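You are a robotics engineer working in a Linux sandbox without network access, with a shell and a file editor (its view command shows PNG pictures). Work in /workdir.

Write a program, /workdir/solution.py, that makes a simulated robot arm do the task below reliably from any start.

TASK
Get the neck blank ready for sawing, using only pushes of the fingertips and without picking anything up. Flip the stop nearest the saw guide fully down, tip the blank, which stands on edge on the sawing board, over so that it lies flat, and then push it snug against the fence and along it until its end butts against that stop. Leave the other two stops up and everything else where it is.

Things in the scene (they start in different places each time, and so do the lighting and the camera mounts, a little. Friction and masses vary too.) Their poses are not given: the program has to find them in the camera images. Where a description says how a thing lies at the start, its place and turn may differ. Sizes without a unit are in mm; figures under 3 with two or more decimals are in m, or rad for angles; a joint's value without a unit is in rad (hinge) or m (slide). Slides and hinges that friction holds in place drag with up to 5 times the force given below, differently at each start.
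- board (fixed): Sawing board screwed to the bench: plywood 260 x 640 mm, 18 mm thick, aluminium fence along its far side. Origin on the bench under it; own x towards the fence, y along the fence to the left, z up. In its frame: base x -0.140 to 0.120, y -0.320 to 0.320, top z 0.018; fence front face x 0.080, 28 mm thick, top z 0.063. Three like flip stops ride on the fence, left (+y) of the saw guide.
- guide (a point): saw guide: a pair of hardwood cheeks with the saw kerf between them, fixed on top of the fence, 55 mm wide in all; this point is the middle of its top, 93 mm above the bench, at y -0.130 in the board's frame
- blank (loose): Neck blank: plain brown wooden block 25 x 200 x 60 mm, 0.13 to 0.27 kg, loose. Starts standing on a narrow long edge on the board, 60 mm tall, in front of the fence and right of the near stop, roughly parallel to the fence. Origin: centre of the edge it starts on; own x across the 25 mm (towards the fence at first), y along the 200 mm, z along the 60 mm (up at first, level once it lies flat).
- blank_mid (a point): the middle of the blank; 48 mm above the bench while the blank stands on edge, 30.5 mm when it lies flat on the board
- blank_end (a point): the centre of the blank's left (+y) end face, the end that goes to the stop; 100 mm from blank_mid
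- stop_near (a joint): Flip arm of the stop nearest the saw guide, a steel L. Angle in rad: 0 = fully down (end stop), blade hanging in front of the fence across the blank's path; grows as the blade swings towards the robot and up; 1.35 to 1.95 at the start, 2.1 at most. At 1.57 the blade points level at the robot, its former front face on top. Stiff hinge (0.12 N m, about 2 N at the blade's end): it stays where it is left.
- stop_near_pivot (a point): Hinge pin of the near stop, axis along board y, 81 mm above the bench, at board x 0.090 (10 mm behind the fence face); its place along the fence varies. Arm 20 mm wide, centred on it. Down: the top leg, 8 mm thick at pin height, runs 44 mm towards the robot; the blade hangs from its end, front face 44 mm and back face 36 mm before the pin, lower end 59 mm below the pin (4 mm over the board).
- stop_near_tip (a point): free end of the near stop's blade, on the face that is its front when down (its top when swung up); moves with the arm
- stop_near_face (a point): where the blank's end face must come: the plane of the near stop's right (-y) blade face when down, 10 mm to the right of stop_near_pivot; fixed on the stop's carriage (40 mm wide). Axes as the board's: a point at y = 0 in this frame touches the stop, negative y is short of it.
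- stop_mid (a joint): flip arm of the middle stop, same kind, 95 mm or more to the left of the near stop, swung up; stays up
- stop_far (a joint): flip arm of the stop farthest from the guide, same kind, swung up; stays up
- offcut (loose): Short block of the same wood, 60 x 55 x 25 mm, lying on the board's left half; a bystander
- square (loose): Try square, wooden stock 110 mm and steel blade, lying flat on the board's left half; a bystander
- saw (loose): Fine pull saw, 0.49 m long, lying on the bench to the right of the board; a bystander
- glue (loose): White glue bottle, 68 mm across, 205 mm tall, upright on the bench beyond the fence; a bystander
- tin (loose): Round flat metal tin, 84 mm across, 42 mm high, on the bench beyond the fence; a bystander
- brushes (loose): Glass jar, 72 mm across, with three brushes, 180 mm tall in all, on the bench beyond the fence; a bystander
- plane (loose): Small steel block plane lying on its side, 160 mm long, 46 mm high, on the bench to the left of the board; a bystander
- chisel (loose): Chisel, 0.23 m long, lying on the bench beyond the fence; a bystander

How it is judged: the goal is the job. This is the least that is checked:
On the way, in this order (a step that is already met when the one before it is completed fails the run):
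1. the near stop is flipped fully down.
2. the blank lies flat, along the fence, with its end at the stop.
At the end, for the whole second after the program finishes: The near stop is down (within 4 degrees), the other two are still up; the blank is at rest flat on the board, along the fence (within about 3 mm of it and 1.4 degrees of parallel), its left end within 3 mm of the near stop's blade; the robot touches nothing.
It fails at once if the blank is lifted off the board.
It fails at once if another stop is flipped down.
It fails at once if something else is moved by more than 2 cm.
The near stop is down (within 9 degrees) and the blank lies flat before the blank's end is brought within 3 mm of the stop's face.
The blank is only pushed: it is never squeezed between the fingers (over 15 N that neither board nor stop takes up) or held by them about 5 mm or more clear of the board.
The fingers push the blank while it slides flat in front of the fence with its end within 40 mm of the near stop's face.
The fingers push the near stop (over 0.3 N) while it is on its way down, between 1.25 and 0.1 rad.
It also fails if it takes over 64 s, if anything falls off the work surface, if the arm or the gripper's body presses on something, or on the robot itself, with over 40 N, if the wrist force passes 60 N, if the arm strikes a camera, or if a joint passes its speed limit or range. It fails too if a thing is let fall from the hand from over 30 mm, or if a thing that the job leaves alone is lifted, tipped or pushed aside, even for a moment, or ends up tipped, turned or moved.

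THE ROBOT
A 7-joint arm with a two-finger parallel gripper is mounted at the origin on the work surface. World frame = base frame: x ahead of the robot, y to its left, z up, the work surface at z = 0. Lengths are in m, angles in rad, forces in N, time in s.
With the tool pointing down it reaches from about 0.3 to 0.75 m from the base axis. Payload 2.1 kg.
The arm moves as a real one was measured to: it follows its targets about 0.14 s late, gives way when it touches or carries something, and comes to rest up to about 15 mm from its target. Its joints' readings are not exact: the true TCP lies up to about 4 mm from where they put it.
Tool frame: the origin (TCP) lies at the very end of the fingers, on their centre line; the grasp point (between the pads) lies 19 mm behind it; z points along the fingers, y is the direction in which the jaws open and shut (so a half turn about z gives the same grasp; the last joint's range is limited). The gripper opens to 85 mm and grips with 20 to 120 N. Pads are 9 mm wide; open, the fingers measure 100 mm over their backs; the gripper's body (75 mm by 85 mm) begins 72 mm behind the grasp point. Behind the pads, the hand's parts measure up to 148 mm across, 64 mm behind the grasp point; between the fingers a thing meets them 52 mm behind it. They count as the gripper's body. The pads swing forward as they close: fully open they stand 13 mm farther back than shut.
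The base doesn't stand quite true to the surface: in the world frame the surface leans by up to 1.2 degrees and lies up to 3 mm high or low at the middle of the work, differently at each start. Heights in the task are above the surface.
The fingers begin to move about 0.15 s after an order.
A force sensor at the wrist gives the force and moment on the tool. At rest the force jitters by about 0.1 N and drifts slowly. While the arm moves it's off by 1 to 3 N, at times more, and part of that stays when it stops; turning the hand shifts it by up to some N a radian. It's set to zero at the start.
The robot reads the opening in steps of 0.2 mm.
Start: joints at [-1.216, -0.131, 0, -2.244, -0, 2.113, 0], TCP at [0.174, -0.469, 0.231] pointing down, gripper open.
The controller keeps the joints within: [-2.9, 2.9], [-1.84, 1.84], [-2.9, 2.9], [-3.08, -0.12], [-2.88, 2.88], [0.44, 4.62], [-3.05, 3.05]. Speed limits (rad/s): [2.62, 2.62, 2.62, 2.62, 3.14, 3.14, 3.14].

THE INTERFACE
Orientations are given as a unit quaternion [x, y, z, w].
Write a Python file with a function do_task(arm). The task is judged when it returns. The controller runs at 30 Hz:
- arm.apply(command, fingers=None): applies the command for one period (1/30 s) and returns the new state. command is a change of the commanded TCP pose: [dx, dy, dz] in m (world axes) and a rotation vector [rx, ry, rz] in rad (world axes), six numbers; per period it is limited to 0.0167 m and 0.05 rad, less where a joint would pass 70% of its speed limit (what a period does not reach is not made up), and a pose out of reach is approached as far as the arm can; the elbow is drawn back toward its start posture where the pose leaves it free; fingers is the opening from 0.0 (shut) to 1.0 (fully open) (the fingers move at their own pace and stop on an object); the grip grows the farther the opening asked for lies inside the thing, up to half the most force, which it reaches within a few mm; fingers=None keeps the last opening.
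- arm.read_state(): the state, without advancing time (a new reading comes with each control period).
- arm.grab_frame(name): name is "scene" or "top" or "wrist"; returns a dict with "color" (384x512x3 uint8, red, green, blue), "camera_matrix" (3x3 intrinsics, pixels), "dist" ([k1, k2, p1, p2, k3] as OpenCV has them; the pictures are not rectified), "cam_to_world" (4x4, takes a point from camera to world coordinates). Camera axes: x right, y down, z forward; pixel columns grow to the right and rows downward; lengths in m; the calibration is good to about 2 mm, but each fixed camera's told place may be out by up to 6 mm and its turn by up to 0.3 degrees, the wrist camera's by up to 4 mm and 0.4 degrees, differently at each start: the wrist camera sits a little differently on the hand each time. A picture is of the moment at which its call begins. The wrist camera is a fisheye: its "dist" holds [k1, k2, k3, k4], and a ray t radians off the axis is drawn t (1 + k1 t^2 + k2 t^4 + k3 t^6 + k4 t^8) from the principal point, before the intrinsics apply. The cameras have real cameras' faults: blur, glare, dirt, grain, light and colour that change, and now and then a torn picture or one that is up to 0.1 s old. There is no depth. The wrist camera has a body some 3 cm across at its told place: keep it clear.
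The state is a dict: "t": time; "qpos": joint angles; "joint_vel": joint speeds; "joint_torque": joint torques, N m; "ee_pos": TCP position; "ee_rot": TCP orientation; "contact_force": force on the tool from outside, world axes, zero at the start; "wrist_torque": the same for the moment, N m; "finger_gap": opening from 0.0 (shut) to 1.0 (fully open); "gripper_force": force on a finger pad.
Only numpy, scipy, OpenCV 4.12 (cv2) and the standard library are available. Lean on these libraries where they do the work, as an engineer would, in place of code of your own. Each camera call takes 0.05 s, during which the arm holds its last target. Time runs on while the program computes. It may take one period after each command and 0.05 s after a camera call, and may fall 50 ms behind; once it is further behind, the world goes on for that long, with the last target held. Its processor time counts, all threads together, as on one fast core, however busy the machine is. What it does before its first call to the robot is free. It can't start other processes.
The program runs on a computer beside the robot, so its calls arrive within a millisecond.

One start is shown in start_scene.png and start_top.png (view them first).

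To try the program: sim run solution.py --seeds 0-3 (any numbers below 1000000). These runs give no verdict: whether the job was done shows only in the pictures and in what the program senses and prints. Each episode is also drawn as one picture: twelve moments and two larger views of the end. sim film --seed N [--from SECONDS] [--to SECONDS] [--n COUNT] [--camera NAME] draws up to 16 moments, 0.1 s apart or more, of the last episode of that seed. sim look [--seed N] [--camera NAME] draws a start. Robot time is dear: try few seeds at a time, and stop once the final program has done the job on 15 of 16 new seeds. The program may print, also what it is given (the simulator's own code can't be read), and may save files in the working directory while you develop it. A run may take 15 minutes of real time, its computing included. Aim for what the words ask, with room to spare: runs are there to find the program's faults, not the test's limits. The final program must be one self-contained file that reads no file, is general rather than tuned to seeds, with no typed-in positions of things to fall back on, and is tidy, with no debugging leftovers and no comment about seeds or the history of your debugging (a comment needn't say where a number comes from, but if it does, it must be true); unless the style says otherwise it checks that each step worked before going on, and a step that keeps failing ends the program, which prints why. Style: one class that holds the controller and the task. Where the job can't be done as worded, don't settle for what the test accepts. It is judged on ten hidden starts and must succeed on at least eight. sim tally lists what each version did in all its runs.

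View /workdir/start_scene.png

View /workdir/start_top.png

```bash
cd /workdir; ls -la; sim --help; sim run --help; sim look --help; sim film --help; python3 -V; nproc
```

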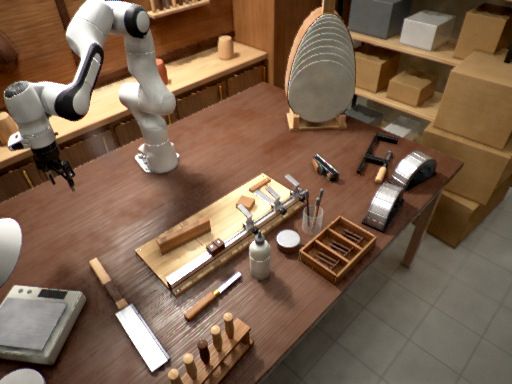

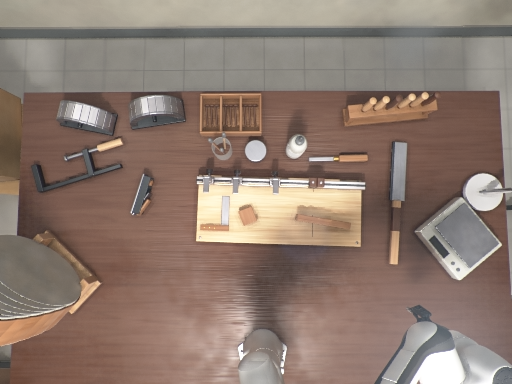

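```text
total 560
drwxr-xr-x  3 agent agent   4096 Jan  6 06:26 .
drwxr-xr-x 23 root  root    4096 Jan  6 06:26 ..
drwxr-xr-x  2 agent agent   4096 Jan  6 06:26 pics
-rw-r--r--  1 agent agent 322619 Jan  1  1970 start_scene.png
-rw-r--r--  1 agent agent 234432 Jan  1  1970 start_top.png
usage: sim [-h] {run,look,film,tally} ...

positional arguments:
  {run,look,film,tally}

options:
  -h, --help            show this help message and exit
usage: sim run [-h] [--seeds SEEDS] [--film] program

positional arguments:
  program

options:
  -h, --help     show this help message and exit
  --seeds SEEDS
  --film
usage: sim look [-h] [--seed SEED] [--camera CAMERA]

options:
  -h, --help       show this help message and exit
  --seed SEED
  --camera CAMERA
usage: sim film [-h] [--seed SEED] [--from START] [--to STOP] [--n N]
                [--camera CAMERA]

options:
  -h, --help       show this help message and exit
  --seed SEED
  --from START
  --to STOP
  --n N
  --camera CAMERA
Python 3.13.15
4
```

```bash
cd /workdir; for s in 1 2 3; do sim look --seed $s; done; sim look --seed 1 --camera wrist; ls -la pics; python3 -c "import cv2,scipy,numpy;print(cv2.__version__,scipy.__version__,numpy.__version__)"; pip list 2>/dev/null; sim tally
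```

```text
picture: /workdir/pics/look_1.png
picture: /workdir/pics/look_2.png
picture: /workdir/pics/look_3.png
picture: /workdir/pics/look_4.png
total 1224
drwxr-xr-x 2 agent agent   4096 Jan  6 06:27 .
drwxr-xr-x 3 agent agent   4096 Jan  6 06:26 ..
-rw-r--r-- 1 agent agent 314302 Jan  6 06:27 look_1.png
-rw-r--r-- 1 agent agent 320662 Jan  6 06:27 look_2.png
-rw-r--r-- 1 agent agent 316089 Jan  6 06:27 look_3.png
-rw-r--r-- 1 agent agent 286676 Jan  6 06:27 look_4.png
4.12.0 1.16.1 2.3.5
no runs yet
```

```bash
cd /workdir; for s in 1 2 3 4 5 6; do sim look --seed $s --camera top; done; python3 -c "
import cv2,numpy as np
ims=[cv2.imread(f'pics/look_{i}.png') for i in range(1,5)]
cv2.imwrite('m1.png',np.vstack([np.hstack(ims[:2]),np.hstack(ims[2:])]))
ims=[cv2.resize(cv2.imread(f'pics/look_{i}.png')[130:280,160:400],None,fx=3,fy=3,interpolation=cv2.INTER_CUBIC) for i in range(5,11)]
cv2.imwrite('m2.png',np.vstack([np.hstack(ims[:2]),np.hstack(ims[2:4]),np.hstack(ims[4:])]))
"
```

View /workdir/m1.png

View /workdir/m2.png

```text
picture: /workdir/pics/look_5.png
picture: /workdir/pics/look_6.png
picture: /workdir/pics/look_7.png
picture: /workdir/pics/look_8.png
picture: /workdir/pics/look_9.png
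picture: /workdir/pics/look_10.png
```

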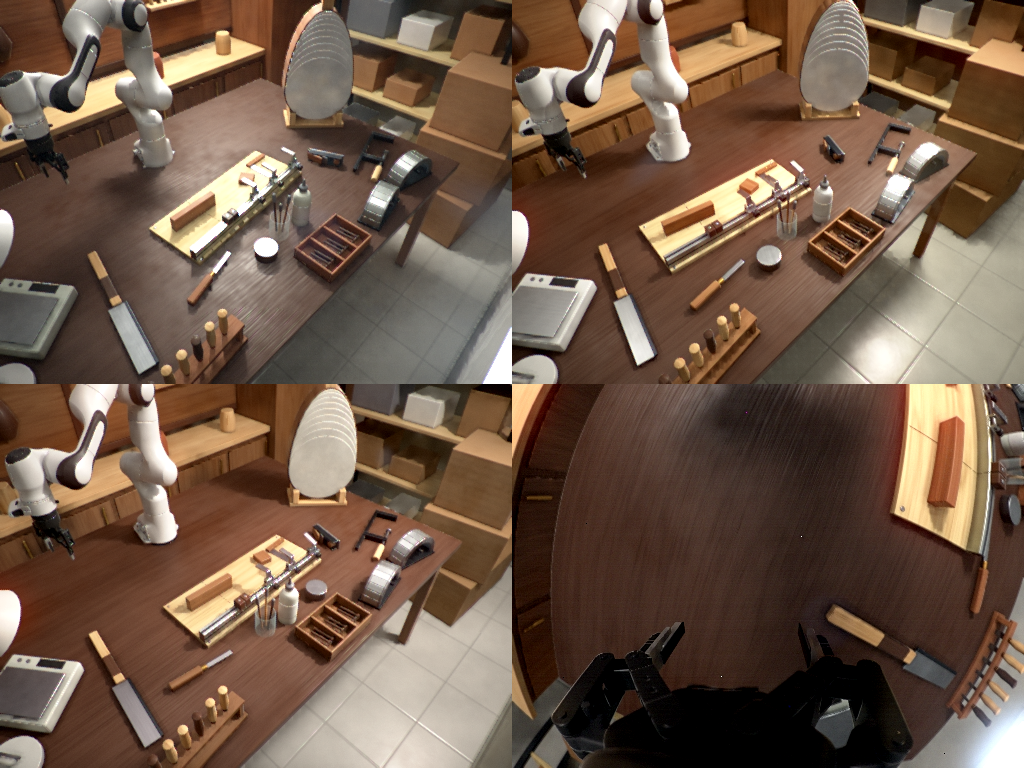

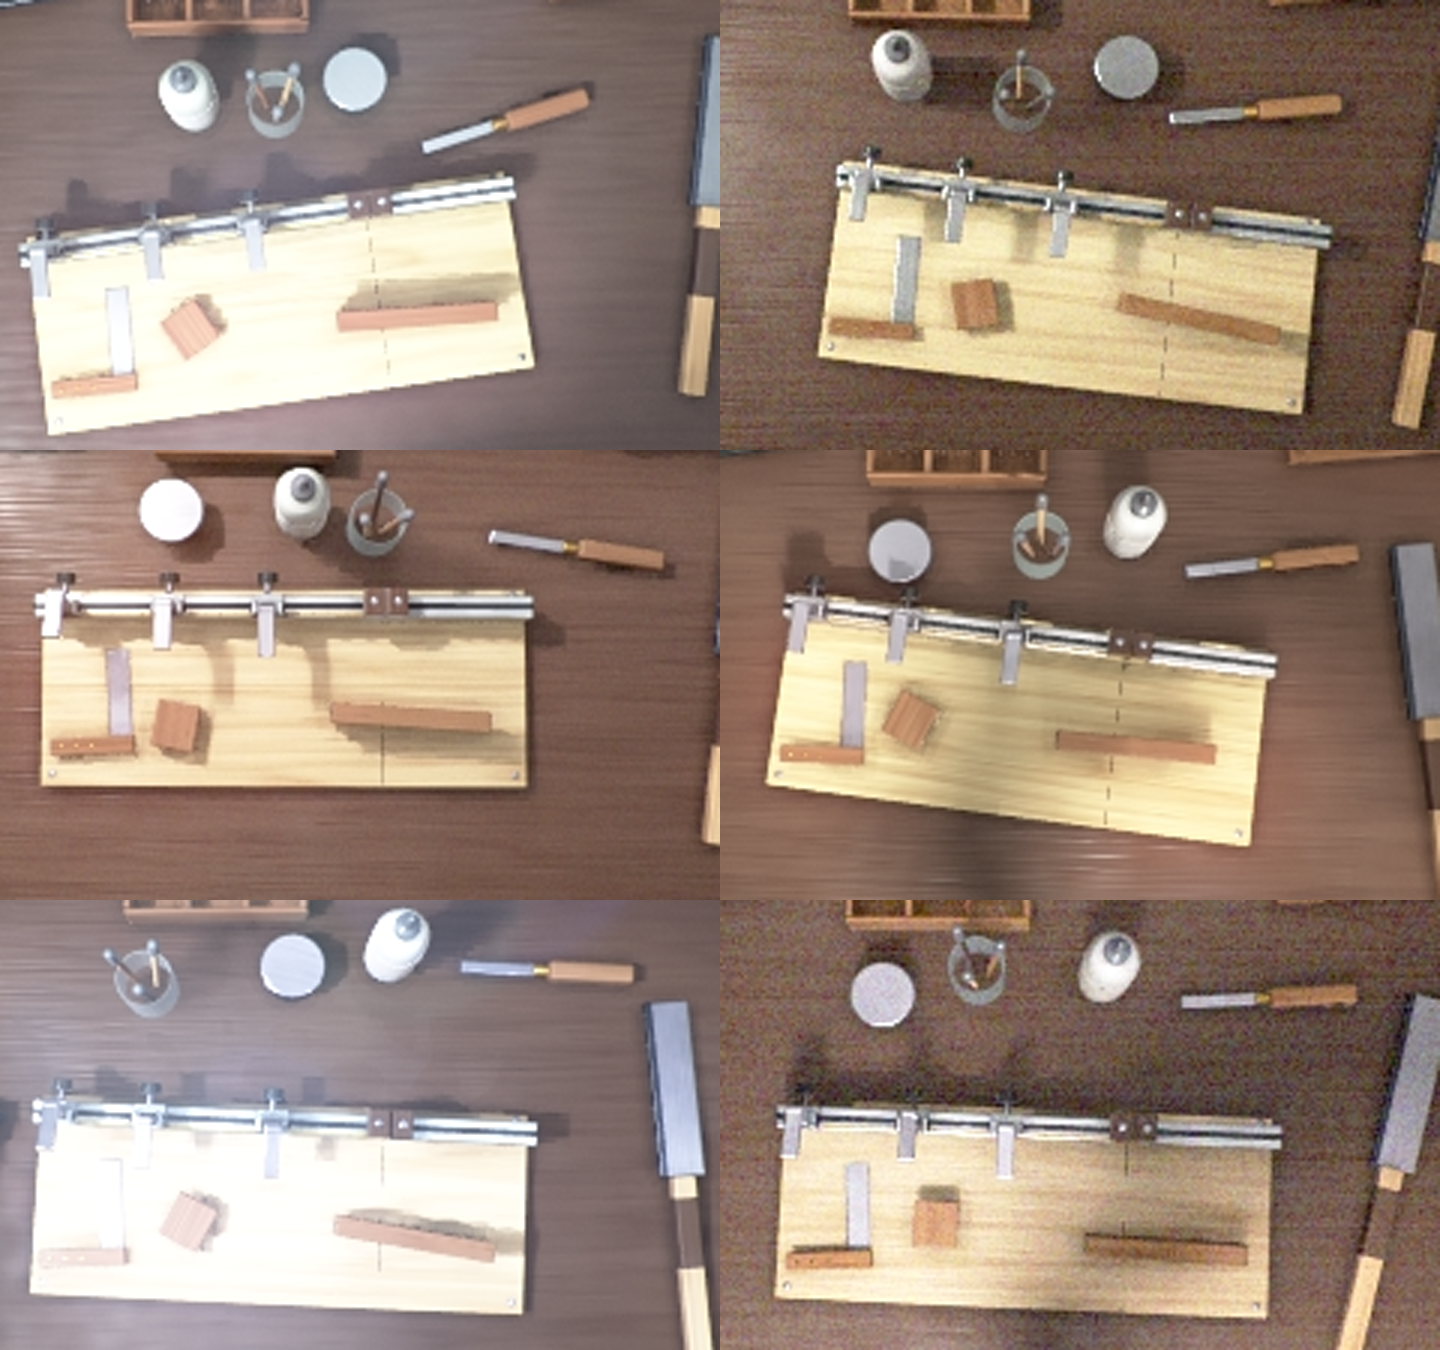

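```bash
cd /workdir; mkdir -p dev data; cat > dev/p0.py <<'E'
import numpy as np, pickle
from scipy.spatial.transform import Rotation as R
np.set_printoptions(precision=4,suppress=True)
def do_task(arm):
    s=arm.read_state(); print(s)
    F={}
    for n in ('scene','top','wrist'):
        f=arm.grab_frame(n); F[n]=f
        print(n,f['camera_matrix'],f['dist'],f['cam_to_world'],sep='\n')
    T=np.eye(4);T[:3,:3]=R.from_quat(s['ee_rot']).as_matrix();T[:3,3]=s['ee_pos']
    print(T);print(np.linalg.inv(T)@F['wrist']['cam_to_world'])
    pickle.dump(F,open('/workdir/data/p0.pkl','wb'))
E
sim run dev/p0.py --seeds 1; ls data pics
```

```text
seed 1: ran (1.45 s)
  peaks (forces smoothed over 0.04 s; joint_speed as a share of its limit): {'wrist_N': 0.05, 'joint_speed': 0.0}
  printed:
    {'t': 0.0, 'qpos': array([-1.216 , -0.1318,  0.    , -2.244 ,  0.    ,  2.1125, -0.    ]), 'joint_vel': array([-0.001 , -0.0002,  0.0014,  0.0004,  0.0007,  0.0003,  0.0011]), 'joint_torque': array([  0.3931, -26.1243,   0.3759,  23.2372,   0.7267,   2.4265,
             0.01  ]), 'ee_pos': array([ 0.1737, -0.4688,  0.2315]), 'ee_rot': array([ 0.8208, -0.5712,  0.0001,  0.0001]), 'contact_force': array([0., 0., 0.]), 'wrist_torque': array([ 0.0028, -0.0064,  0.0019]), 'gripper_force': 0.0, 'finger_gap': 1.0008196721311475}
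    scene
    [[370.4907   0.     255.6653]
     [  0.     370.3307 195.948 ]
     [  0.       0.       1.    ]]
    [-0.0074 -0.0532 -0.0006  0.      0.0362]
    [[ 0.7109  0.458  -0.5337  1.3338]
     [ 0.7033 -0.4685  0.5346 -0.6835]
     [-0.0052 -0.7554 -0.6552  1.0043]
     [ 0.      0.      0.      1.    ]]
    top
    [[314.888   0.    253.708]
     [  0.    314.472 192.716]
     [  0.      0.      1.   ]]
    [-0.0497  0.0598 -0.0006  0.0012 -0.021 ]
    [[-0.0201 -0.9965  0.0814  0.5069]
     [-0.9998  0.0202 -0.0004  0.0488]
     [-0.0012 -0.0814 -0.9967  1.265 ]
     [ 0.      0.      0.      1.    ]]
    wrist
    [[239.0176   0.     252.1528]
     [  0.     239.1232 199.7272]
     [  0.       0.       1.    ]]
    [-0.0191 -0.0103  0.0081 -0.003 ]
    [[ 0.9379  0.3341  0.0929  0.1624]
     [ 0.3468 -0.904  -0.2499 -0.3923]
     [ 0.0005  0.2666 -0.9638  0.4012]
     [ 0.      0.      0.      1.    ]]
    [[ 0.3474 -0.9377  0.0001  0.1737]
     [-0.9377 -0.3474 -0.0002 -0.4688]
     [ 0.0002 -0.     -1.      0.2315]
     [ 0.      0.      0.      1.    ]]
    [[ 0.0006  0.9639  0.2664 -0.0756]
     [-1.      0.0007 -0.0003 -0.016 ]
     [-0.0005 -0.2664  0.9639 -0.1697]
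     [ 0.      0.      0.      1.    ]]
1 run
data:
p0.pkl

pics:
look_1.png
look_10.png
look_2.png
look_3.png
look_4.png
look_5.png
look_6.png
look_7.png
look_8.png
look_9.png
```

```bash
cd /workdir; cat > dev/p1.py <<'E'
import numpy as np, pickle, cv2, time
from scipy.spatial.transform import Rotation as R
np.set_printoptions(precision=4,suppress=True,linewidth=150)
def proj(f,P):
    T=np.linalg.inv(f['cam_to_world']); c=P@T[:3,:3].T+T[:3,3]
    return cv2.projectPoints(c.reshape(-1,1,3),np.zeros(3),np.zeros(3),f['camera_matrix'],np.array(f['dist']))[0].reshape(-1,2)
def coarse(f):
    res=.004; xs=np.arange(.15,.95,res); ys=np.arange(-.65,.65,res)
    X,Y=np.meshgrid(xs,ys,indexing='ij')
    uv=proj(f,np.c_[X.ravel(),Y.ravel(),np.full(X.size,.018)]).reshape(*X.shape,2).astype(np.float32)
    g=cv2.remap(f['color'][...,1].astype(np.float32),uv,None,cv2.INTER_LINEAR,borderMode=cv2.BORDER_REPLICATE)
    kx,ky=np.meshgrid(np.arange(-65,66)*res,np.arange(-95,96)*res,indexing='ij')
    best=(-1e9,)
    for a in np.radians(np.arange(-20,20.1,1)):
        u=kx*np.cos(a)+ky*np.sin(a); v=-kx*np.sin(a)+ky*np.cos(a)
        d=np.maximum(np.abs(u+.01)-.13,np.abs(v)-.32)
        k=(-d*np.exp(-(d/.01)**2)*(u<.07)).astype(np.float32)
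        k[k>0]/=k[k>0].sum(); k[k<0]/=-k[k<0].sum()
        r=cv2.matchTemplate(g,k,cv2.TM_CCORR); _,m,_,(j,i)=cv2.minMaxLoc(r)
        if m>best[0]: best=(m,xs[i+65],ys[j+95],a)
    return best
def do_task(arm):
    F=[];L=[]
    top=[arm.grab_frame('top') for _ in range(3)]
    t=time.process_time();m,bx,by,a=coarse(top[0]); print(m,bx,by,np.degrees(a),time.process_time()-t)
    s=arm.read_state()
    c=dict(p=s['ee_pos'].copy(),r=R.from_quat(s['ee_rot']))
    B=R.from_euler('z',a)
    def go(pb,tilt,T,hold,fing):
        p1=B.apply(pb)+[bx,by,0]; r1=B*R.from_euler('y',-tilt)*R.from_euler('x',np.pi)
        p0,r0=c['p'],c['r']; n=int(T*30); w=(r1*r0.inv()).as_rotvec()
        for i in range(n+int(hold*30)):
            u=min(1,(i+1)/n); u=u*u*(3-2*u)
            p=p0+(p1-p0)*u; r=R.from_rotvec(w*u)*r0
            s=arm.apply(np.r_[p-c['p'],(r*c['r'].inv()).as_rotvec()],fing); c['p'],c['r']=p,r
            L.append((p,r.as_quat(),s))
        print('err',(s['ee_pos']-p)*1e3,np.degrees((R.from_quat(s['ee_rot'])*r.inv()).as_rotvec()),s['contact_force'],s['qpos'])
        F.append((s,arm.grab_frame('wrist')))
    go([0.03,-.15,.22],0,2.6,.8,0.)
    go([0.06,0.02,.21],0,1.2,.8,1.)
    go([0.04,0.02,.19],.35,1.2,.8,0.)
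    pickle.dump(dict(top=top,F=F,L=L,b=(bx,by,a)),open(f'/workdir/data/p1_{bx:.3f}_{by:.3f}.pkl','wb'))
E
sim run dev/p1.py --seeds 1,2,5; ls data pics
```

```text
seed 1: ran (9.06 s, 0.06 s of it while the program computed)
  peaks (forces smoothed over 0.04 s; joint_speed as a share of its limit): {'wrist_N': 0.84, 'joint_speed': 0.22}
  printed:
    117.39449310302734 0.4700000000000003 0.05800000000000061 7.0 0.102980191
    err [-4.063   3.1201 -2.0768] [ 0.4769 -0.301  -0.9531] [ 0.8611  3.2668 -0.079 ] [-0.4331 -0.0612  0.2633 -2.1986  0.0297  2.1432 -0.2918]
    err [-6.7393  0.1819 -1.5442] [0.7631 0.3629 0.4127] [0.6275 3.1833 0.169 ] [-0.0873 -0.0243  0.2422 -2.1803  0.0239  2.1524  0.0123]
    err [ 5.4037 -1.718  -6.8209] [-0.4739  0.972   0.6428] [0.2101 3.0714 0.7273] [ 0.0389 -0.211   0.1263 -2.5943  0.0238  2.7167  0.0123]
seed 2: ran (9.08 s, 0.08 s of it while the program computed)
  peaks (forces smoothed over 0.04 s; joint_speed as a share of its limit): {'wrist_N': 0.79, 'joint_speed': 0.23}
  printed:
    133.3377685546875 0.49800000000000033 -0.0619999999999995 -6.000000000000001 0.133215362
    err [-2.3025  3.9853 -2.6497] [ 0.2968 -0.6105 -0.9631] [0.0822 0.9721 0.121 ] [-0.6071  0.0279  0.2134 -2.0967  0.0034  2.1319 -0.2741]
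    err [-6.6975  1.9629 -1.7162] [0.7092 0.2286 0.4139] [-0.0839  0.7303  0.0697] [-0.2884  0.058   0.2022 -2.081   0.0004  2.1327  0.0108]
    err [ 4.9544 -2.6522 -6.998 ] [-0.354   0.9946  0.352 ] [-0.2493  0.8744  0.1485] [-0.1902 -0.129   0.1049 -2.5076  0.0029  2.7125  0.0109]
seed 5: ran (9.07 s, 0.07 s of it while the program computed)
  peaks (forces smoothed over 0.04 s; joint_speed as a share of its limit): {'wrist_N': 0.79, 'joint_speed': 0.22}
  printed:
    109.60110473632812 0.4620000000000003 0.04200000000000059 -3.0000000000000004 0.126898619
    err [-5.4493  3.3736 -1.2323] [ 0.4533 -0.0578 -0.8534] [-1.2868 -1.455  -0.2134] [-0.4789 -0.1508  0.2502 -2.2937  0.0538  2.1461 -0.1935]
    err [-6.2768  0.5457 -1.642 ] [0.7845 0.2476 0.4757] [-0.9564 -1.6496 -0.3783] [-0.1397 -0.0468  0.2454 -2.2069  0.0305  2.1584  0.1325]
    err [ 4.7579  0.1782 -6.5938] [0.2658 1.1124 0.5176] [-1.9246 -1.4472 -1.0484] [-0.0256 -0.2333  0.1625 -2.6125 -0.0426  2.7076  0.2183]
seed 1 drawn, picture: /workdir/pics/film_4_1.png
seed 2 drawn, picture: /workdir/pics/film_4_2.png
seed 5 drawn, picture: /workdir/pics/film_4_5.png
3 run
data:
p0.pkl
p1_0.462_0.042.pkl
p1_0.470_0.058.pkl
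p1_0.498_-0.062.pkl

pics:
film_4_1.png
film_4_2.png
film_4_5.png
look_1.png
look_10.png
look_2.png
look_3.png
look_4.png
look_5.png
look_6.png
look_7.png
look_8.png
look_9.png
```

```bash
cd /workdir; python3 -c "
import cv2,numpy as np,pickle,glob
np.set_printoptions(precision=1,suppress=True,linewidth=150)
rows=[]
for p in sorted(glob.glob('data/p1*')):
    d=pickle.load(open(p,'rb')); rows.append(np.hstack([f['color'][...,::-1] for s,f in d['F']]))
cv2.imwrite('m1.png',np.vstack(rows))
L=d['L']
for i in range(0,len(L),4): print(i,L[i][0]*1e3,(L[i][2]['ee_pos']-L[max(i-4,0)][0])*1e3,L[i][2]['contact_force'],round(L[i][2]['finger_gap'],2))
cv2.imwrite('m2.png',cv2.resize(rows[1][:,512:1024],None,fx=3,fy=3,interpolation=cv2.INTER_CUBIC))
"
```

View /workdir/m1.png

View /workdir/m2.png

```text
0 [ 173.8 -468.7  231.5] [-0.2 -0.1  0. ] [ 0.1 -0.   0.1] 1.0
4 [ 177.7 -465.8  231.4] [-0.  -0.1  0. ] [-0.2 -0.2 -0.2] 0.98
8 [ 186.2 -459.4  231.1] [-1.  -1.6 -0.2] [-0.3 -0.4  0. ] 0.76
12 [ 198.8 -449.9  230.6] [-1.  -3.3 -1.2] [-0.3  0.9 -0. ] 0.52
16 [ 214.9 -437.8  230.1] [ 0.1 -4.8 -3.1] [-0.9 -0.4  1.9] 0.29
20 [ 234.1 -423.4  229.4] [ 1.2 -5.8 -4.8] [-0.8 -0.9 -0. ] 0.05
24 [ 255.7 -407.1  228.7] [ 1.6 -6.2 -5.3] [ 0.  -1.3  0.9] 0.0
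28 [ 279.3 -389.4  227.9] [ 1.7 -5.9 -4.9] [-1.6 -0.6 -0.3] 0.0
32 [ 304.2 -370.7  227.1] [ 1.9 -5.1 -4.2] [ 0.2 -1.5 -2.3] 0.0
36 [ 329.9 -351.3  226.2] [ 2.1 -4.3 -3.7] [ 0.9  0.6 -2. ] 0.0
40 [ 355.9 -331.8  225.3] [ 1.2 -3.  -2.9] [ 0.6  1.7 -0.7] 0.0
44 [ 381.7 -312.4  224.4] [-1.1 -0.8 -2. ] [ 0.4 -0.6 -0.8] 0.0
48 [ 406.6 -293.7  223.6] [-5.   1.8 -1. ] [ 0.4  0.1 -0. ] 0.0
52 [ 430.1 -276.   222.8] [-8.2  3.9 -0.1] [-2.1  2.3 -0.6] 0.0
56 [ 451.8 -259.7  222.1] [-9.3  4.8  0.6] [ 0.1  1.7 -0.5] 0.0
60 [ 470.9 -245.3  221.4] [-9.   5.2  0.5] [ 1.4  0.4 -0.4] 0.0
64 [ 487.1 -233.2  220.9] [-7.9  5.7 -0.1] [-1.6  1.5  0.2] 0.0
68 [ 499.7 -223.7  220.4] [-6.6  6.  -0.9] [0.1 0.9 0.7] 0.0
72 [ 508.2 -217.3  220.1] [-5.6  5.6 -1.5] [-0.9  1.2 -0.7] 0.0
76 [ 512.  -214.4  220. ] [-4.2  5.5 -2.1] [-0.5  1.  -1.2] 0.0
80 [ 512.2 -214.3  220. ] [-2.7  5.8 -2.6] [ 0.   1.7 -0.3] 0.0
84 [ 512.2 -214.3  220. ] [-1.8  5.6 -2.8] [ 0.   1.  -0.1] 0.0
88 [ 512.2 -214.3  220. ] [-2.2  4.4 -2.7] [-0.2  0.6  0.2] 0.0
92 [ 512.2 -214.3  220. ] [-2.4  3.8 -2.6] [-0.1  0.9  0.2] 0.0
96 [ 512.2 -214.3  220. ] [-2.3  3.8 -2.6] [-0.1  0.8  0.1] 0.0
100 [ 512.2 -214.3  220. ] [-2.3  4.  -2.6] [-0.1  0.9  0.3] 0.0
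104 [ 513.1 -211.   219.8] [-2.3  4.1 -2.7] [-0.4  0.8  0.3] 0.0
108 [ 516.9 -197.9  219. ] [-2.1  3.6 -2.5] [-0.5  0.7  0.3] 0.13
112 [ 522.8 -177.3  217.8] [-1.9  0.7 -1.7] [ 1.4 -0.8 -0.9] 0.36
116 [ 530.1 -151.9  216.2] [-1.  -1.  -0.8] [-2.7  0.9  0.6] 0.6
120 [ 537.9 -124.4  214.6] [-0.2 -0.1 -0.1] [0.3 0.8 0.8] 0.83
124 [545.6 -97.7 213. ] [-0.9  2.  -0. ] [ 0.  2. -0.] 1.0
128 [552.3 -74.3 211.6] [-3.3  3.6 -0.4] [-0.2  1.1  0. ] 1.0
132 [557.3 -57.1 210.5] [-6.4  4.5 -1.1] [0.7 0.5 1.5] 1.0
136 [559.7 -48.8 210. ] [-7.9  4.3 -1.2] [ 0.2  2.4 -0.7] 1.0
140 [559.8 -48.4 210. ] [-7.8  4.6 -1.3] [-0.2  1.1 -1.4] 1.0
144 [559.8 -48.4 210. ] [-7.   5.  -1.6] [-0.1  0.6 -0.3] 1.0
148 [559.8 -48.4 210. ] [-6.8  2.8 -1.7] [0.1 1.  0.2] 1.0
152 [559.8 -48.4 210. ] [-6.8  1.7 -1.7] [-0.2  0.9 -0.2] 1.0
156 [559.8 -48.4 210. ] [-6.7  1.7 -1.7] [-0.4  0.9  0.4] 1.0
160 [559.8 -48.4 210. ] [-6.7  1.9 -1.7] [-0.2  1.1 -0.2] 1.0
164 [559.4 -48.3 209.6] [-6.7  1.9 -1.8] [-0.2  1.1  0.2] 1.0
168 [557.8 -48.2 208. ] [-3.5  1.5 -0.7] [-0.9  1.3  0. ] 0.87
172 [555.3 -47.9 205.5] [ 4.3  0.7 -0.9] [-0.2  1.   0.2] 0.64
176 [552.3 -47.6 202.5] [11.3 -0.2 -5.1] [ 0.3  0.6 -0. ] 0.4
180 [549.  -47.2 199.2] [14.7 -1.1 -8.3] [0.1 2.4 0. ] 0.17
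184 [545.8 -46.9 195.9] [15.2 -1.7 -8.7] [0.2 0.3 0.2] 0.0
188 [543.  -46.6 193.1] [13.9 -2.2 -7.7] [-1.   0.1 -0.1] 0.0
192 [540.9 -46.4 191.1] [11.6 -2.5 -7.2] [ 0.9  1.6 -0. ] 0.0
196 [539.9 -46.3 190. ] [ 8.8 -2.6 -7.5] [-0.7  0.8  0.7] 0.0
200 [539.9 -46.3 190. ] [ 6.  -2.7 -8. ] [-0.6  1.3 -0. ] 0.0
204 [539.9 -46.3 190. ] [ 4.7 -2.8 -7.8] [-0.1  1.   0.1] 0.0
208 [539.9 -46.3 190. ] [ 4.8 -2.9 -7.2] [-0.2  0.9  0.4] 0.0
212 [539.9 -46.3 190. ] [ 4.9 -2.9 -7.1] [-0.3  0.8  0.3] 0.0
216 [539.9 -46.3 190. ] [ 4.9 -2.8 -7. ] [-0.3  1.   0.4] 0.0
220 [539.9 -46.3 190. ] [ 4.9 -2.7 -7. ] [-0.2  1.3  0.1] 0.0
```

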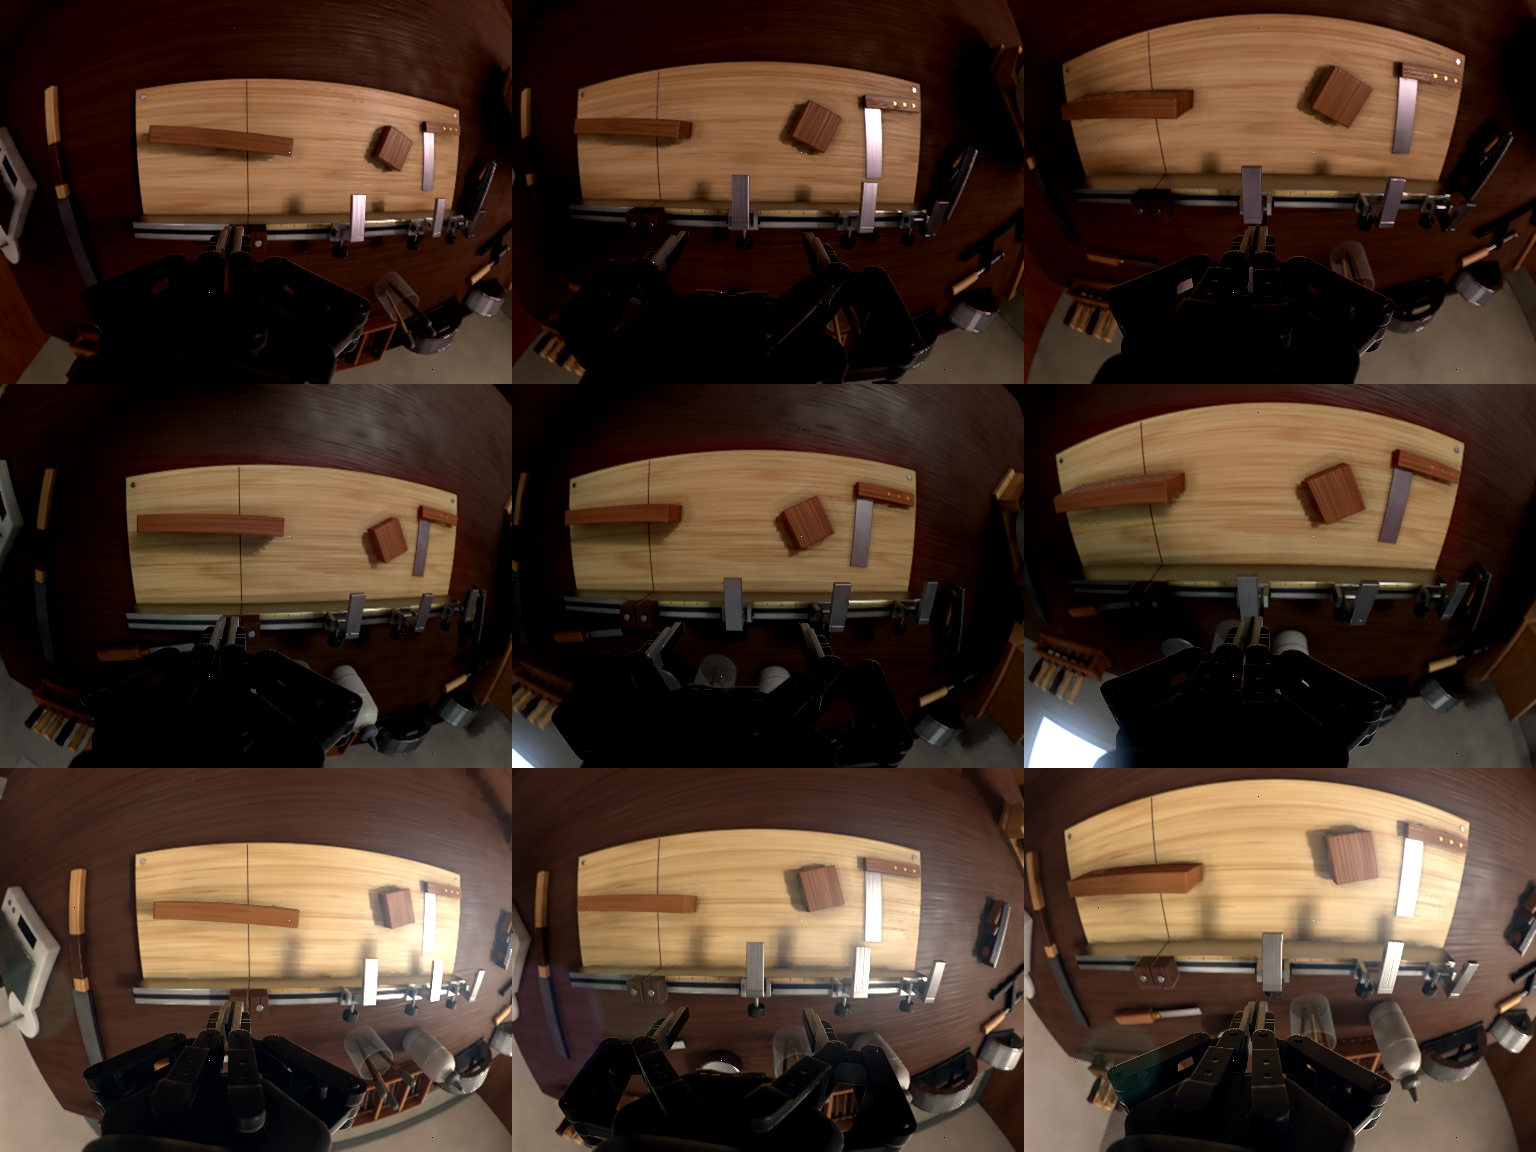

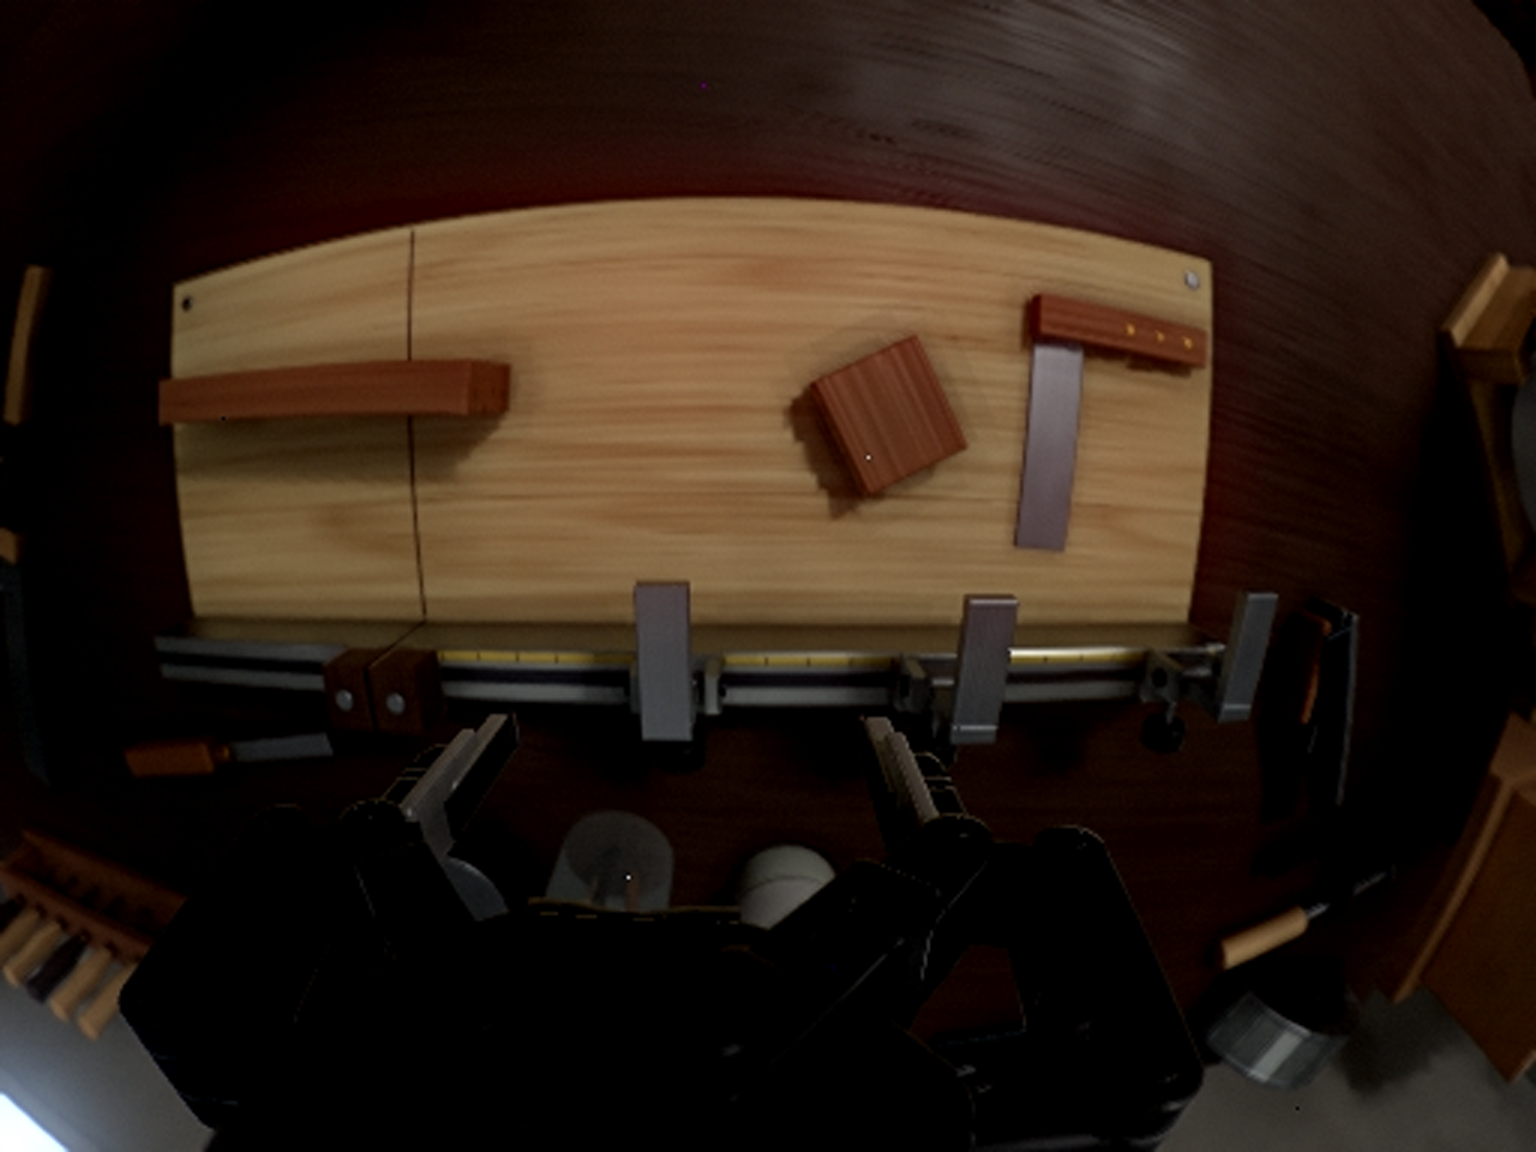

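```bash
cd /workdir; cat > solution.py <<'E'
"""Flip the near stop down, tip the neck blank flat and push it home against fence and stop.

The top camera finds the board roughly. The wrist camera then fits the known shapes of board, stop
and blank to their outlines. Every push against something fixed ends on the wrist force, and each
step is checked in a new picture. Unless said otherwise, positions are in the board's frame, in m.
"""
from collections import deque

import cv2
import numpy as np
from scipy.ndimage import gaussian_filter1d, map_coordinates
from scipy.optimize import least_squares
from scipy.signal import find_peaks
from scipy.spatial.transform import Rotation

X, Y, Z = np.eye(3)

# Sawing board
BOARD_FRONT, BOARD_BACK, BOARD_END, BOARD_TOP = -0.140, 0.120, 0.320, 0.018
FENCE_X = 0.080
GUIDE_Y, GUIDE_WIDTH = -0.130, 0.055

# Flip stops
PIVOT_X, PIVOT_Z = 0.090, 0.081
LEG, BLADE, STOP_WIDTH, CARRIAGE_WIDTH = 0.044, 0.059, 0.020, 0.040
STOP_SPACING = 0.095
STOP_UP = (1.35, 1.95)

# Blank: its size across the fence, along the fence and upwards
STANDING = (0.025, 0.200, 0.060)
FLAT = (0.060, 0.200, 0.025)

# Hand
PAD_HALF_WIDTH = 0.0045
SHUT_HALF_THICKNESS = 0.008
OPEN_SETBACK = 0.013
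SHUT, OPEN = 0.0, 1.0

# Controller
DT = 1 / 30
LAG_PERIODS = 4
INTEGRAL_GAIN = 3.0
MAX_TRIM, MAX_TURN_TRIM = 0.04, 0.06
TRAVEL_SPEED, TURN_SPEED = 0.22, 0.6
BUMP_FORCE = 15.0

# Task
CLEAR_Z = 0.120
STOP_TILT = np.radians(30)
STOP_FORCE, SNUG_FORCE = 20.0, 10.0
TIP_HEIGHT, SLIDE_HEIGHT = 0.047, 0.012
STANDOFF = 0.014
DOWN_TOLERANCE, GAP_TOLERANCE = np.radians(6), 0.002
TRIES = 3
TIME_LIMIT = 64.0


def pose_matrix(position, rotvec):
    pose = np.eye(4)
    pose[:3, :3] = Rotation.from_rotvec(rotvec).as_matrix()
    pose[:3, 3] = position
    return pose


def transform(pose, points):
    return points @ pose[:3, :3].T + pose[:3, 3]


def project(frame, pose, points):
    """Pixels of points (..., 3) given in a frame whose world pose is `pose`."""
    local = transform(np.linalg.inv(frame["cam_to_world"]) @ pose, points).reshape(-1, 1, 3)
    lens = cv2.fisheye if len(frame["dist"]) == 4 else cv2
    pixels, _ = lens.projectPoints(local, np.zeros(3), np.zeros(3),
                                   np.asarray(frame["camera_matrix"], float), np.asarray(frame["dist"], float))
    return pixels.reshape(points.shape[:-1] + (2,))


def sample(image, pixels):
    return map_coordinates(image, [pixels[..., 1], pixels[..., 0]], order=1, mode="nearest")


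def level_grid(xs, ys, z):
    return np.stack(np.broadcast_arrays(xs[:, None], ys[None, :], z), axis=-1)


def edge(start, end, outward, count):
    """Rows of [point, direction along the edge, direction out of the shape], short of the corners."""
    start, end = np.asarray(start, float), np.asarray(end, float)
    points = start + np.linspace(0.08, 0.92, count)[:, None] * (end - start)
    along = (end - start) / np.linalg.norm(end - start)
    return np.stack(np.broadcast_arrays(points, along, np.asarray(outward, float)), axis=1)


def find_edges(frame, image, pose, edges, reach):
    """Steepest outward fall of `image` within `reach` pixels of each edge point: pixels, normals, found."""
    points, along, outward = edges.transpose(1, 0, 2)
    pixels, ahead, outside = project(frame, pose, np.stack([points, points + 1e-3 * along, points + 1e-3 * outward]))
    normals = (ahead - pixels)[:, ::-1] * [1, -1]
    normals *= (np.sign(np.sum(normals * (outside - pixels), axis=1)) / np.linalg.norm(normals, axis=1))[:, None]
    steps = np.arange(-reach - 2, reach + 2.01, 0.2)
    profiles = sample(image, pixels[:, None] + steps[:, None] * normals[:, None])
    fall = -gaussian_filter1d(profiles, 3.5, axis=1, order=1, mode="nearest")
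    offsets, strength = steps[fall.argmax(axis=1)], fall.max(axis=1)
    inside = np.all((pixels > 2) & (pixels < np.array(image.shape[::-1]) - 3), axis=1)
    found = inside & (np.abs(offsets) <= reach) & (strength > 0.15 * np.percentile(strength, 75))
    return pixels + offsets[:, None] * normals, normals, found


def fit_outline(frame, image, pose_of, guess, spread, edges, reaches):
    """Fit the pose parameters to the edges in the image. Also tells which edge points agree with the fit."""
    params = guess = np.asarray(guess, float)
    for reach in reaches:
        pixels, normals, found = find_edges(frame, image, pose_of(params), edges, reach)

        def misses(p):
            return np.sum((project(frame, pose_of(p), edges[:, 0]) - pixels) * normals, axis=1)

        params = least_squares(lambda p: np.r_[misses(p)[found], 0.5 * (p - guess) / spread], params,
                               loss="cauchy", f_scale=max(0.5, reach / 5), x_scale=spread, max_nfev=12).x
    return params, found & (np.abs(misses(params)) < 1.2)


def locate_board(frame):
    """Rough world pose of the board: the bright rectangle of its size in the top camera's picture."""
    cell = 0.004
    xs, ys = np.arange(0.10, 1.0, cell), np.arange(-0.70, 0.70, cell)
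    plan = sample(frame["color"][..., 1].astype(np.float32), project(frame, np.eye(4), level_grid(xs, ys, BOARD_TOP)))
    rows, cols = 65, 95
    dx, dy = np.mgrid[-rows:rows + 1, -cols:cols + 1] * cell
    matches = []
    for yaw in np.radians(np.arange(-24, 25, 1.5)):
        x, y = dx * np.cos(yaw) + dy * np.sin(yaw), dy * np.cos(yaw) - dx * np.sin(yaw)
        outside = np.maximum.reduce([BOARD_FRONT - x, x - BOARD_BACK, np.abs(y) - BOARD_END])
        kernel = (-outside * np.exp(-(outside / 0.01) ** 2) * (x < FENCE_X - 0.01)).astype(np.float32)
        kernel[kernel > 0] /= kernel[kernel > 0].sum()
        kernel[kernel < 0] /= -kernel[kernel < 0].sum()
        _, score, _, (col, row) = cv2.minMaxLoc(cv2.matchTemplate(plan, kernel, cv2.TM_CCORR))
        matches.append((score, xs[row + rows], ys[col + cols], yaw))
    score, x, y, yaw = max(matches)
    return pose_matrix([x, y, 0], yaw * Z) if score > 20 else None


def fit_board(frame, board):
    """Refine the board's world pose from its three free edges and the foot of the fence."""
    image = frame["color"][..., 1].astype(np.float32)
    front_right, front_left, back_left, back_right = (
        np.array([x, y, BOARD_TOP]) for x, y in
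        [(BOARD_FRONT, -BOARD_END), (BOARD_FRONT, BOARD_END), (FENCE_X, BOARD_END), (FENCE_X, -BOARD_END)])
    sides = [edge(front_right, front_left, -X, 50), edge(front_right, back_right, -Y, 25),
             edge(front_left, back_left, Y, 25), edge(back_right, back_left, X, 60)]
    for edges, lean, reaches in (np.vstack(sides[:3]), 0.001, (16, 6)), (np.vstack(sides), 0.01, (4, 2.5)):
        def pose_of(p, base=board):
            return base @ pose_matrix(p[:3], p[3:])

        spread = np.array([0.01, 0.01, 0.005, lean, lean, 0.03])
        params, agree = fit_outline(frame, image, pose_of, np.zeros(6), spread, edges, reaches)
        board = pose_of(params)
    shares = [part.mean() for part in np.split(agree, np.cumsum([len(side) for side in sides[:-1]]))]
    return board if min(shares) > 0.25 and agree.mean() > 0.55 else None


def blade_point(y, angle, along, proud=0.0):
    """Point `along` a stop's blade from the level of its top leg, `proud` of its front face."""
    out = LEG + proud
    return np.stack(np.broadcast_arrays(PIVOT_X - out * np.cos(angle) - along * np.sin(angle), y,
                                        PIVOT_Z + out * np.sin(angle) - along * np.cos(angle)), axis=-1)


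def blade_scores(frame, board, ys, angles):
    """How well a blade's two sides and free end stand out in the picture, for each place and angle."""
    half, margin = STOP_WIDTH / 2, 0.0015
    lengths, widths = np.linspace(0.004, BLADE - 0.003, 8), np.linspace(-0.7, 0.7, 4) * half
    across = np.r_[np.full(8, -half), np.full(8, half), widths]
    along = np.r_[lengths, lengths, np.full(4, BLADE)]
    is_end = along == BLADE
    colours = []
    for shift in -margin, margin:
        points = blade_point(ys[:, None, None] + across + shift * np.sign(across) * ~is_end, angles[:, None],
                             along + shift * is_end)
        pixels = project(frame, board, points)
        colours.append(np.stack([sample(np.sqrt(frame["color"][..., c], dtype=np.float32), pixels) for c in range(3)]))
    contrast = np.sqrt(np.linalg.norm(colours[0] - colours[1], axis=0))
    return np.cbrt(np.prod([part.mean(axis=-1) for part in np.split(contrast, [8, 16], axis=-1)], axis=0))


def blank_outline(size, eye):
    """Silhouette edges of a box standing on its origin, seen from `eye` in its own frame."""
    half, centre = np.array(size) / 2, size[2] / 2 * Z
    edges = []
    for axis, (i, j) in enumerate([(1, 2), (0, 2), (0, 1)]):
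        for si, sj in (-1, -1), (-1, 1), (1, -1), (1, 1):
            outward = si * np.eye(3)[i] + sj * np.eye(3)[j]
            middle, reach = centre + outward * half, np.eye(3)[axis] * half
            facing = (eye - middle) * outward > 0
            if facing[i] != facing[j]:
                edges.append(edge(middle - reach, middle + reach, outward, max(6, int(size[axis] / 0.007))))
    return np.vstack(edges)


def fit_blank(frame, board):
    """The blank's size (STANDING or FLAT) and its [x, y, yaw] on the board, or None."""
    cell = 0.002
    xs, ys = np.arange(BOARD_FRONT, FENCE_X + 0.02, cell), np.arange(-BOARD_END - 0.04, 0.16, cell)
    red, green = (frame["color"][..., c].astype(np.float32) for c in range(2))
    floor = project(frame, board, level_grid(xs[5:-15:3], ys[25::3], BOARD_TOP))
    # Zero on the plywood, lit or shaded, and positive on the browner blank.
    brown = red - green * np.median(sample(red, floor) / (sample(green, floor) + 1))
    tint = brown / (red + 20)
    fits = []
    for size in STANDING, FLAT:
        plan = sample(tint, project(frame, board, level_grid(xs, ys, BOARD_TOP + size[2])))
        rows, cols = int(size[0] / 2 / cell) + 10, int(size[1] / 2 / cell) + 6
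        dx, dy = np.mgrid[-rows:rows + 1, -cols:cols + 1] * cell
        matches = []
        for yaw in np.radians(np.arange(-24, 25, 3)):
            x, y = dx * np.cos(yaw) + dy * np.sin(yaw), dy * np.cos(yaw) - dx * np.sin(yaw)
            outside = np.maximum(np.abs(x) - size[0] / 2, np.abs(y) - size[1] / 2)
            inner, outer = outside < 0, (outside > 0) & (outside < 0.012)
            kernel = (inner / inner.sum() - outer / outer.sum()).astype(np.float32)
            _, score, _, (col, row) = cv2.minMaxLoc(cv2.matchTemplate(plan, kernel, cv2.TM_CCORR))
            matches.append((score, xs[row + rows], ys[col + cols], yaw))

        def pose_of(p):
            return board @ pose_matrix([p[0], p[1], BOARD_TOP], p[2] * Z)

        place = max(matches)[1:]
        eye = (np.linalg.inv(pose_of(place)) @ frame["cam_to_world"])[:3, 3]
        edges = blank_outline(size, eye)
        place, agree = fit_outline(frame, brown, pose_of, place, np.array([0.02, 0.02, 0.2]), edges, (10, 5, 2.5))
        fits.append((agree.mean(), size, place))
    share, size, place = max(fits, key=lambda fit: fit[0])
    fit_blank.dbg = fits
    return (size, place) if share > 0.55 else None
E
cat > dev/t1.py <<'E'
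import sys,glob,pickle,time; sys.path.insert(0,'/workdir')
from solution import *
np.set_printoptions(precision=1,suppress=True,linewidth=170)
rows=[]
for p in sorted(glob.glob('data/p1*')):
    d=pickle.load(open(p,'rb')); t=time.time(); b0=locate_board(d['top'][0]); print(p,time.time()-t)
    row=[]
    for s,f in d['F']:
        T=pose_matrix(s['ee_pos'],Rotation.from_quat(s['ee_rot']).as_rotvec())
        t=time.time(); b=fit_board(f,b0); t1=time.time()
        print(' mount',(np.linalg.inv(T)@f['cam_to_world'])[:3,3]*1e3,'board',b[:3,3]*1e3,np.degrees(Rotation.from_matrix(b[:3,:3]).as_rotvec()),round(t1-t,3))
        r=fit_blank(f,b); t2=time.time(); print('   ',[(round(a,2),c*[1e3,1e3,57.3]) for a,_,c in fit_blank.dbg],round(t2-t1,3))
        ys=np.arange(-.08,.32,.0015); an=np.arange(1.25,2.06,.05)
        sc=blade_scores(f,b,ys,an); pr=sc.max(1); pk,_=find_peaks(pr,distance=20)
        print('   ',[(round(ys[k]*1e3),round(float(an[sc[k].argmax()]),2),round(float(pr[k]),2)) for k in pk],round(time.time()-t2,3))
E
python3 dev/t1.py
```

```text
data/p1_0.462_0.042.pkl 0.11551332473754883
 mount [ -75.6  -15.9 -169.7] board [459.2  35.9  -3.9] [ 0.8 -0.1 -3.4] 0.015
    [(np.float64(0.99), array([ -44.7, -167.9,   -7.5])), (np.float64(0.29), array([ -37.6, -162.2,   -0.2]))] 0.04
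    [(-60, 2.0, 1.06), (-14, 1.75, 1.5), (18, 1.4, 3.05), (58, 1.9, 1.23), (96, 2.0, 1.18), (126, 1.95, 1.67), (172, 1.5, 2.16), (205, 1.9, 1.62), (240, 2.0, 1.25), (270, 1.8, 1.21), (310, 1.3, 1.15)] 0.044
 mount [ -75.6  -16.  -169.7] board [459.9  36.6  -3.3] [ 0.7 -0.2 -3.4] 0.014
    [(np.float64(0.93), array([ -44.3, -168.4,   -7.3])), (np.float64(0.3), array([ -37.3, -169.9,   -1. ]))] 0.04
    [(-68, 2.0, 1.45), (-23, 1.55, 0.99), (18, 1.4, 1.86), (48, 2.0, 1.14), (94, 2.0, 1.38), (142, 2.0, 1.54), (172, 1.5, 2.65), (204, 2.0, 1.22), (240, 2.0, 1.85), (285, 1.85, 1.93), (315, 1.6, 1.16)] 0.029
 mount [ -75.6  -16.  -169.7] board [461.   39.3  -3.8] [ 0.9 -0.1 -3.3] 0.014
    [(np.float64(1.0), array([ -45.3, -169.5,   -7.5])), (np.float64(0.49), array([ -52.2, -168. ,   -7.9]))] 0.036
    [(-78, 1.7, 1.43), (-47, 1.85, 1.11), (16, 1.35, 2.28), (48, 1.8, 1.49), (79, 1.8, 1.03), (109, 1.85, 1.16), (141, 1.75, 2.02), (171, 1.5, 2.11), (205, 1.75, 1.15), (237, 1.7, 1.83), (285, 1.85, 1.62), (316, 1.5, 1.01)] 0.028
data/p1_0.470_0.058.pkl 0.08273553848266602
 mount [ -75.6  -16.  -169.7] board [477.9  41.6   1.3] [-0.3  0.7  6.8] 0.014
    [(np.float64(1.0), array([ -51.5, -170.9,   -4. ])), (np.float64(0.42), array([ -47.9, -187.6,    5.2]))] 0.036
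    [(-54, 2.05, 1.17), (-14, 1.9, 1.59), (19, 1.55, 1.93), (57, 1.9, 1.48), (88, 1.9, 1.67), (141, 1.7, 1.67), (187, 1.85, 1.22), (222, 2.0, 1.41), (280, 1.6, 1.65), (310, 1.65, 1.56)] 0.028
 mount [ -75.6  -16.  -169.7] board [479.5  42.3   2.3] [-0.3  0.6  6.8] 0.015
    [(np.float64(0.98), array([ -51.2, -171.4,   -4.1])), (np.float64(0.63), array([ -35. , -172.7,   -4.8]))] 0.035
    [(-51, 2.05, 1.65), (-18, 2.05, 1.06), (21, 1.55, 1.98), (51, 2.05, 1.35), (82, 2.05, 1.06), (112, 2.05, 1.42), (142, 1.7, 2.15), (184, 2.05, 1.26), (226, 1.8, 1.53), (282, 1.6, 2.26), (313, 1.35, 1.04)] 0.026
 mount [ -75.6  -16.  -169.7] board [479.2  44.    3.3] [-0.2  0.7  6.8] 0.016
    [(np.float64(0.61), array([ -48.9, -134.8,   -4.5])), (np.float64(0.35), array([ -49.8, -160.8,    5.2]))] 0.041
    [(-69, 1.65, 1.19), (-17, 1.85, 1.21), (19, 1.4, 1.89), (51, 1.85, 1.53), (99, 1.8, 1.57), (144, 1.65, 2.36), (201, 1.7, 1.33), (232, 1.7, 1.65), (282, 1.6, 2.33), (316, 1.35, 1.54)] 0.027
data/p1_0.498_-0.062.pkl 0.08199501037597656
 mount [ -75.6  -16.  -169.7] board [492.6 -70.   -6.1] [ 1.7 -0.2 -6.5] 0.016
    [(np.float64(0.93), array([ -29.4, -155.4,   -5.1])), (np.float64(0.53), array([ -45.2, -173.6,   -5. ]))] 0.035
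    [(-78, 2.05, 0.77), (-38, 2.05, 0.77), (4, 1.95, 1.29), (40, 1.4, 2.49), (90, 2.0, 0.94), (127, 2.0, 1.31), (168, 1.4, 1.28), (208, 1.9, 1.39), (240, 2.05, 1.0), (283, 1.7, 2.05)] 0.028
 mount [ -75.6  -15.9 -169.7] board [493.8 -71.8  -2.7] [ 2.  -0.4 -6.7] 0.017
    [(np.float64(1.0), array([ -30. , -155.4,   -5. ])), (np.float64(0.5), array([ -45.5, -154.1,   -4.7]))] 0.034
    [(-72, 1.85, 1.31), (-33, 2.0, 0.93), (-2, 2.0, 0.72), (43, 1.35, 1.83), (90, 2.0, 0.79), (129, 2.05, 0.96), (171, 1.4, 2.29), (211, 1.95, 0.98), (244, 1.95, 1.55), (285, 1.65, 2.33), (316, 1.65, 0.52)] 0.027
 mount [ -75.6  -15.9 -169.7] board [494.9 -64.   -2.4] [ 0.9 -0.  -6.1] 0.016
    [(np.float64(0.98), array([ -30.9, -161.3,   -5. ])), (np.float64(0.45), array([ -12.7, -163.2,   -5.3]))] 0.036
    [(-77, 1.7, 1.24), (-41, 1.85, 0.78), (-5, 1.85, 0.86), (34, 1.35, 2.13), (70, 1.85, 0.84), (126, 2.05, 1.01), (162, 1.45, 2.58), (198, 1.85, 0.84), (235, 1.7, 1.56), (282, 1.7, 2.1), (318, 1.25, 0.6)] 0.027
```

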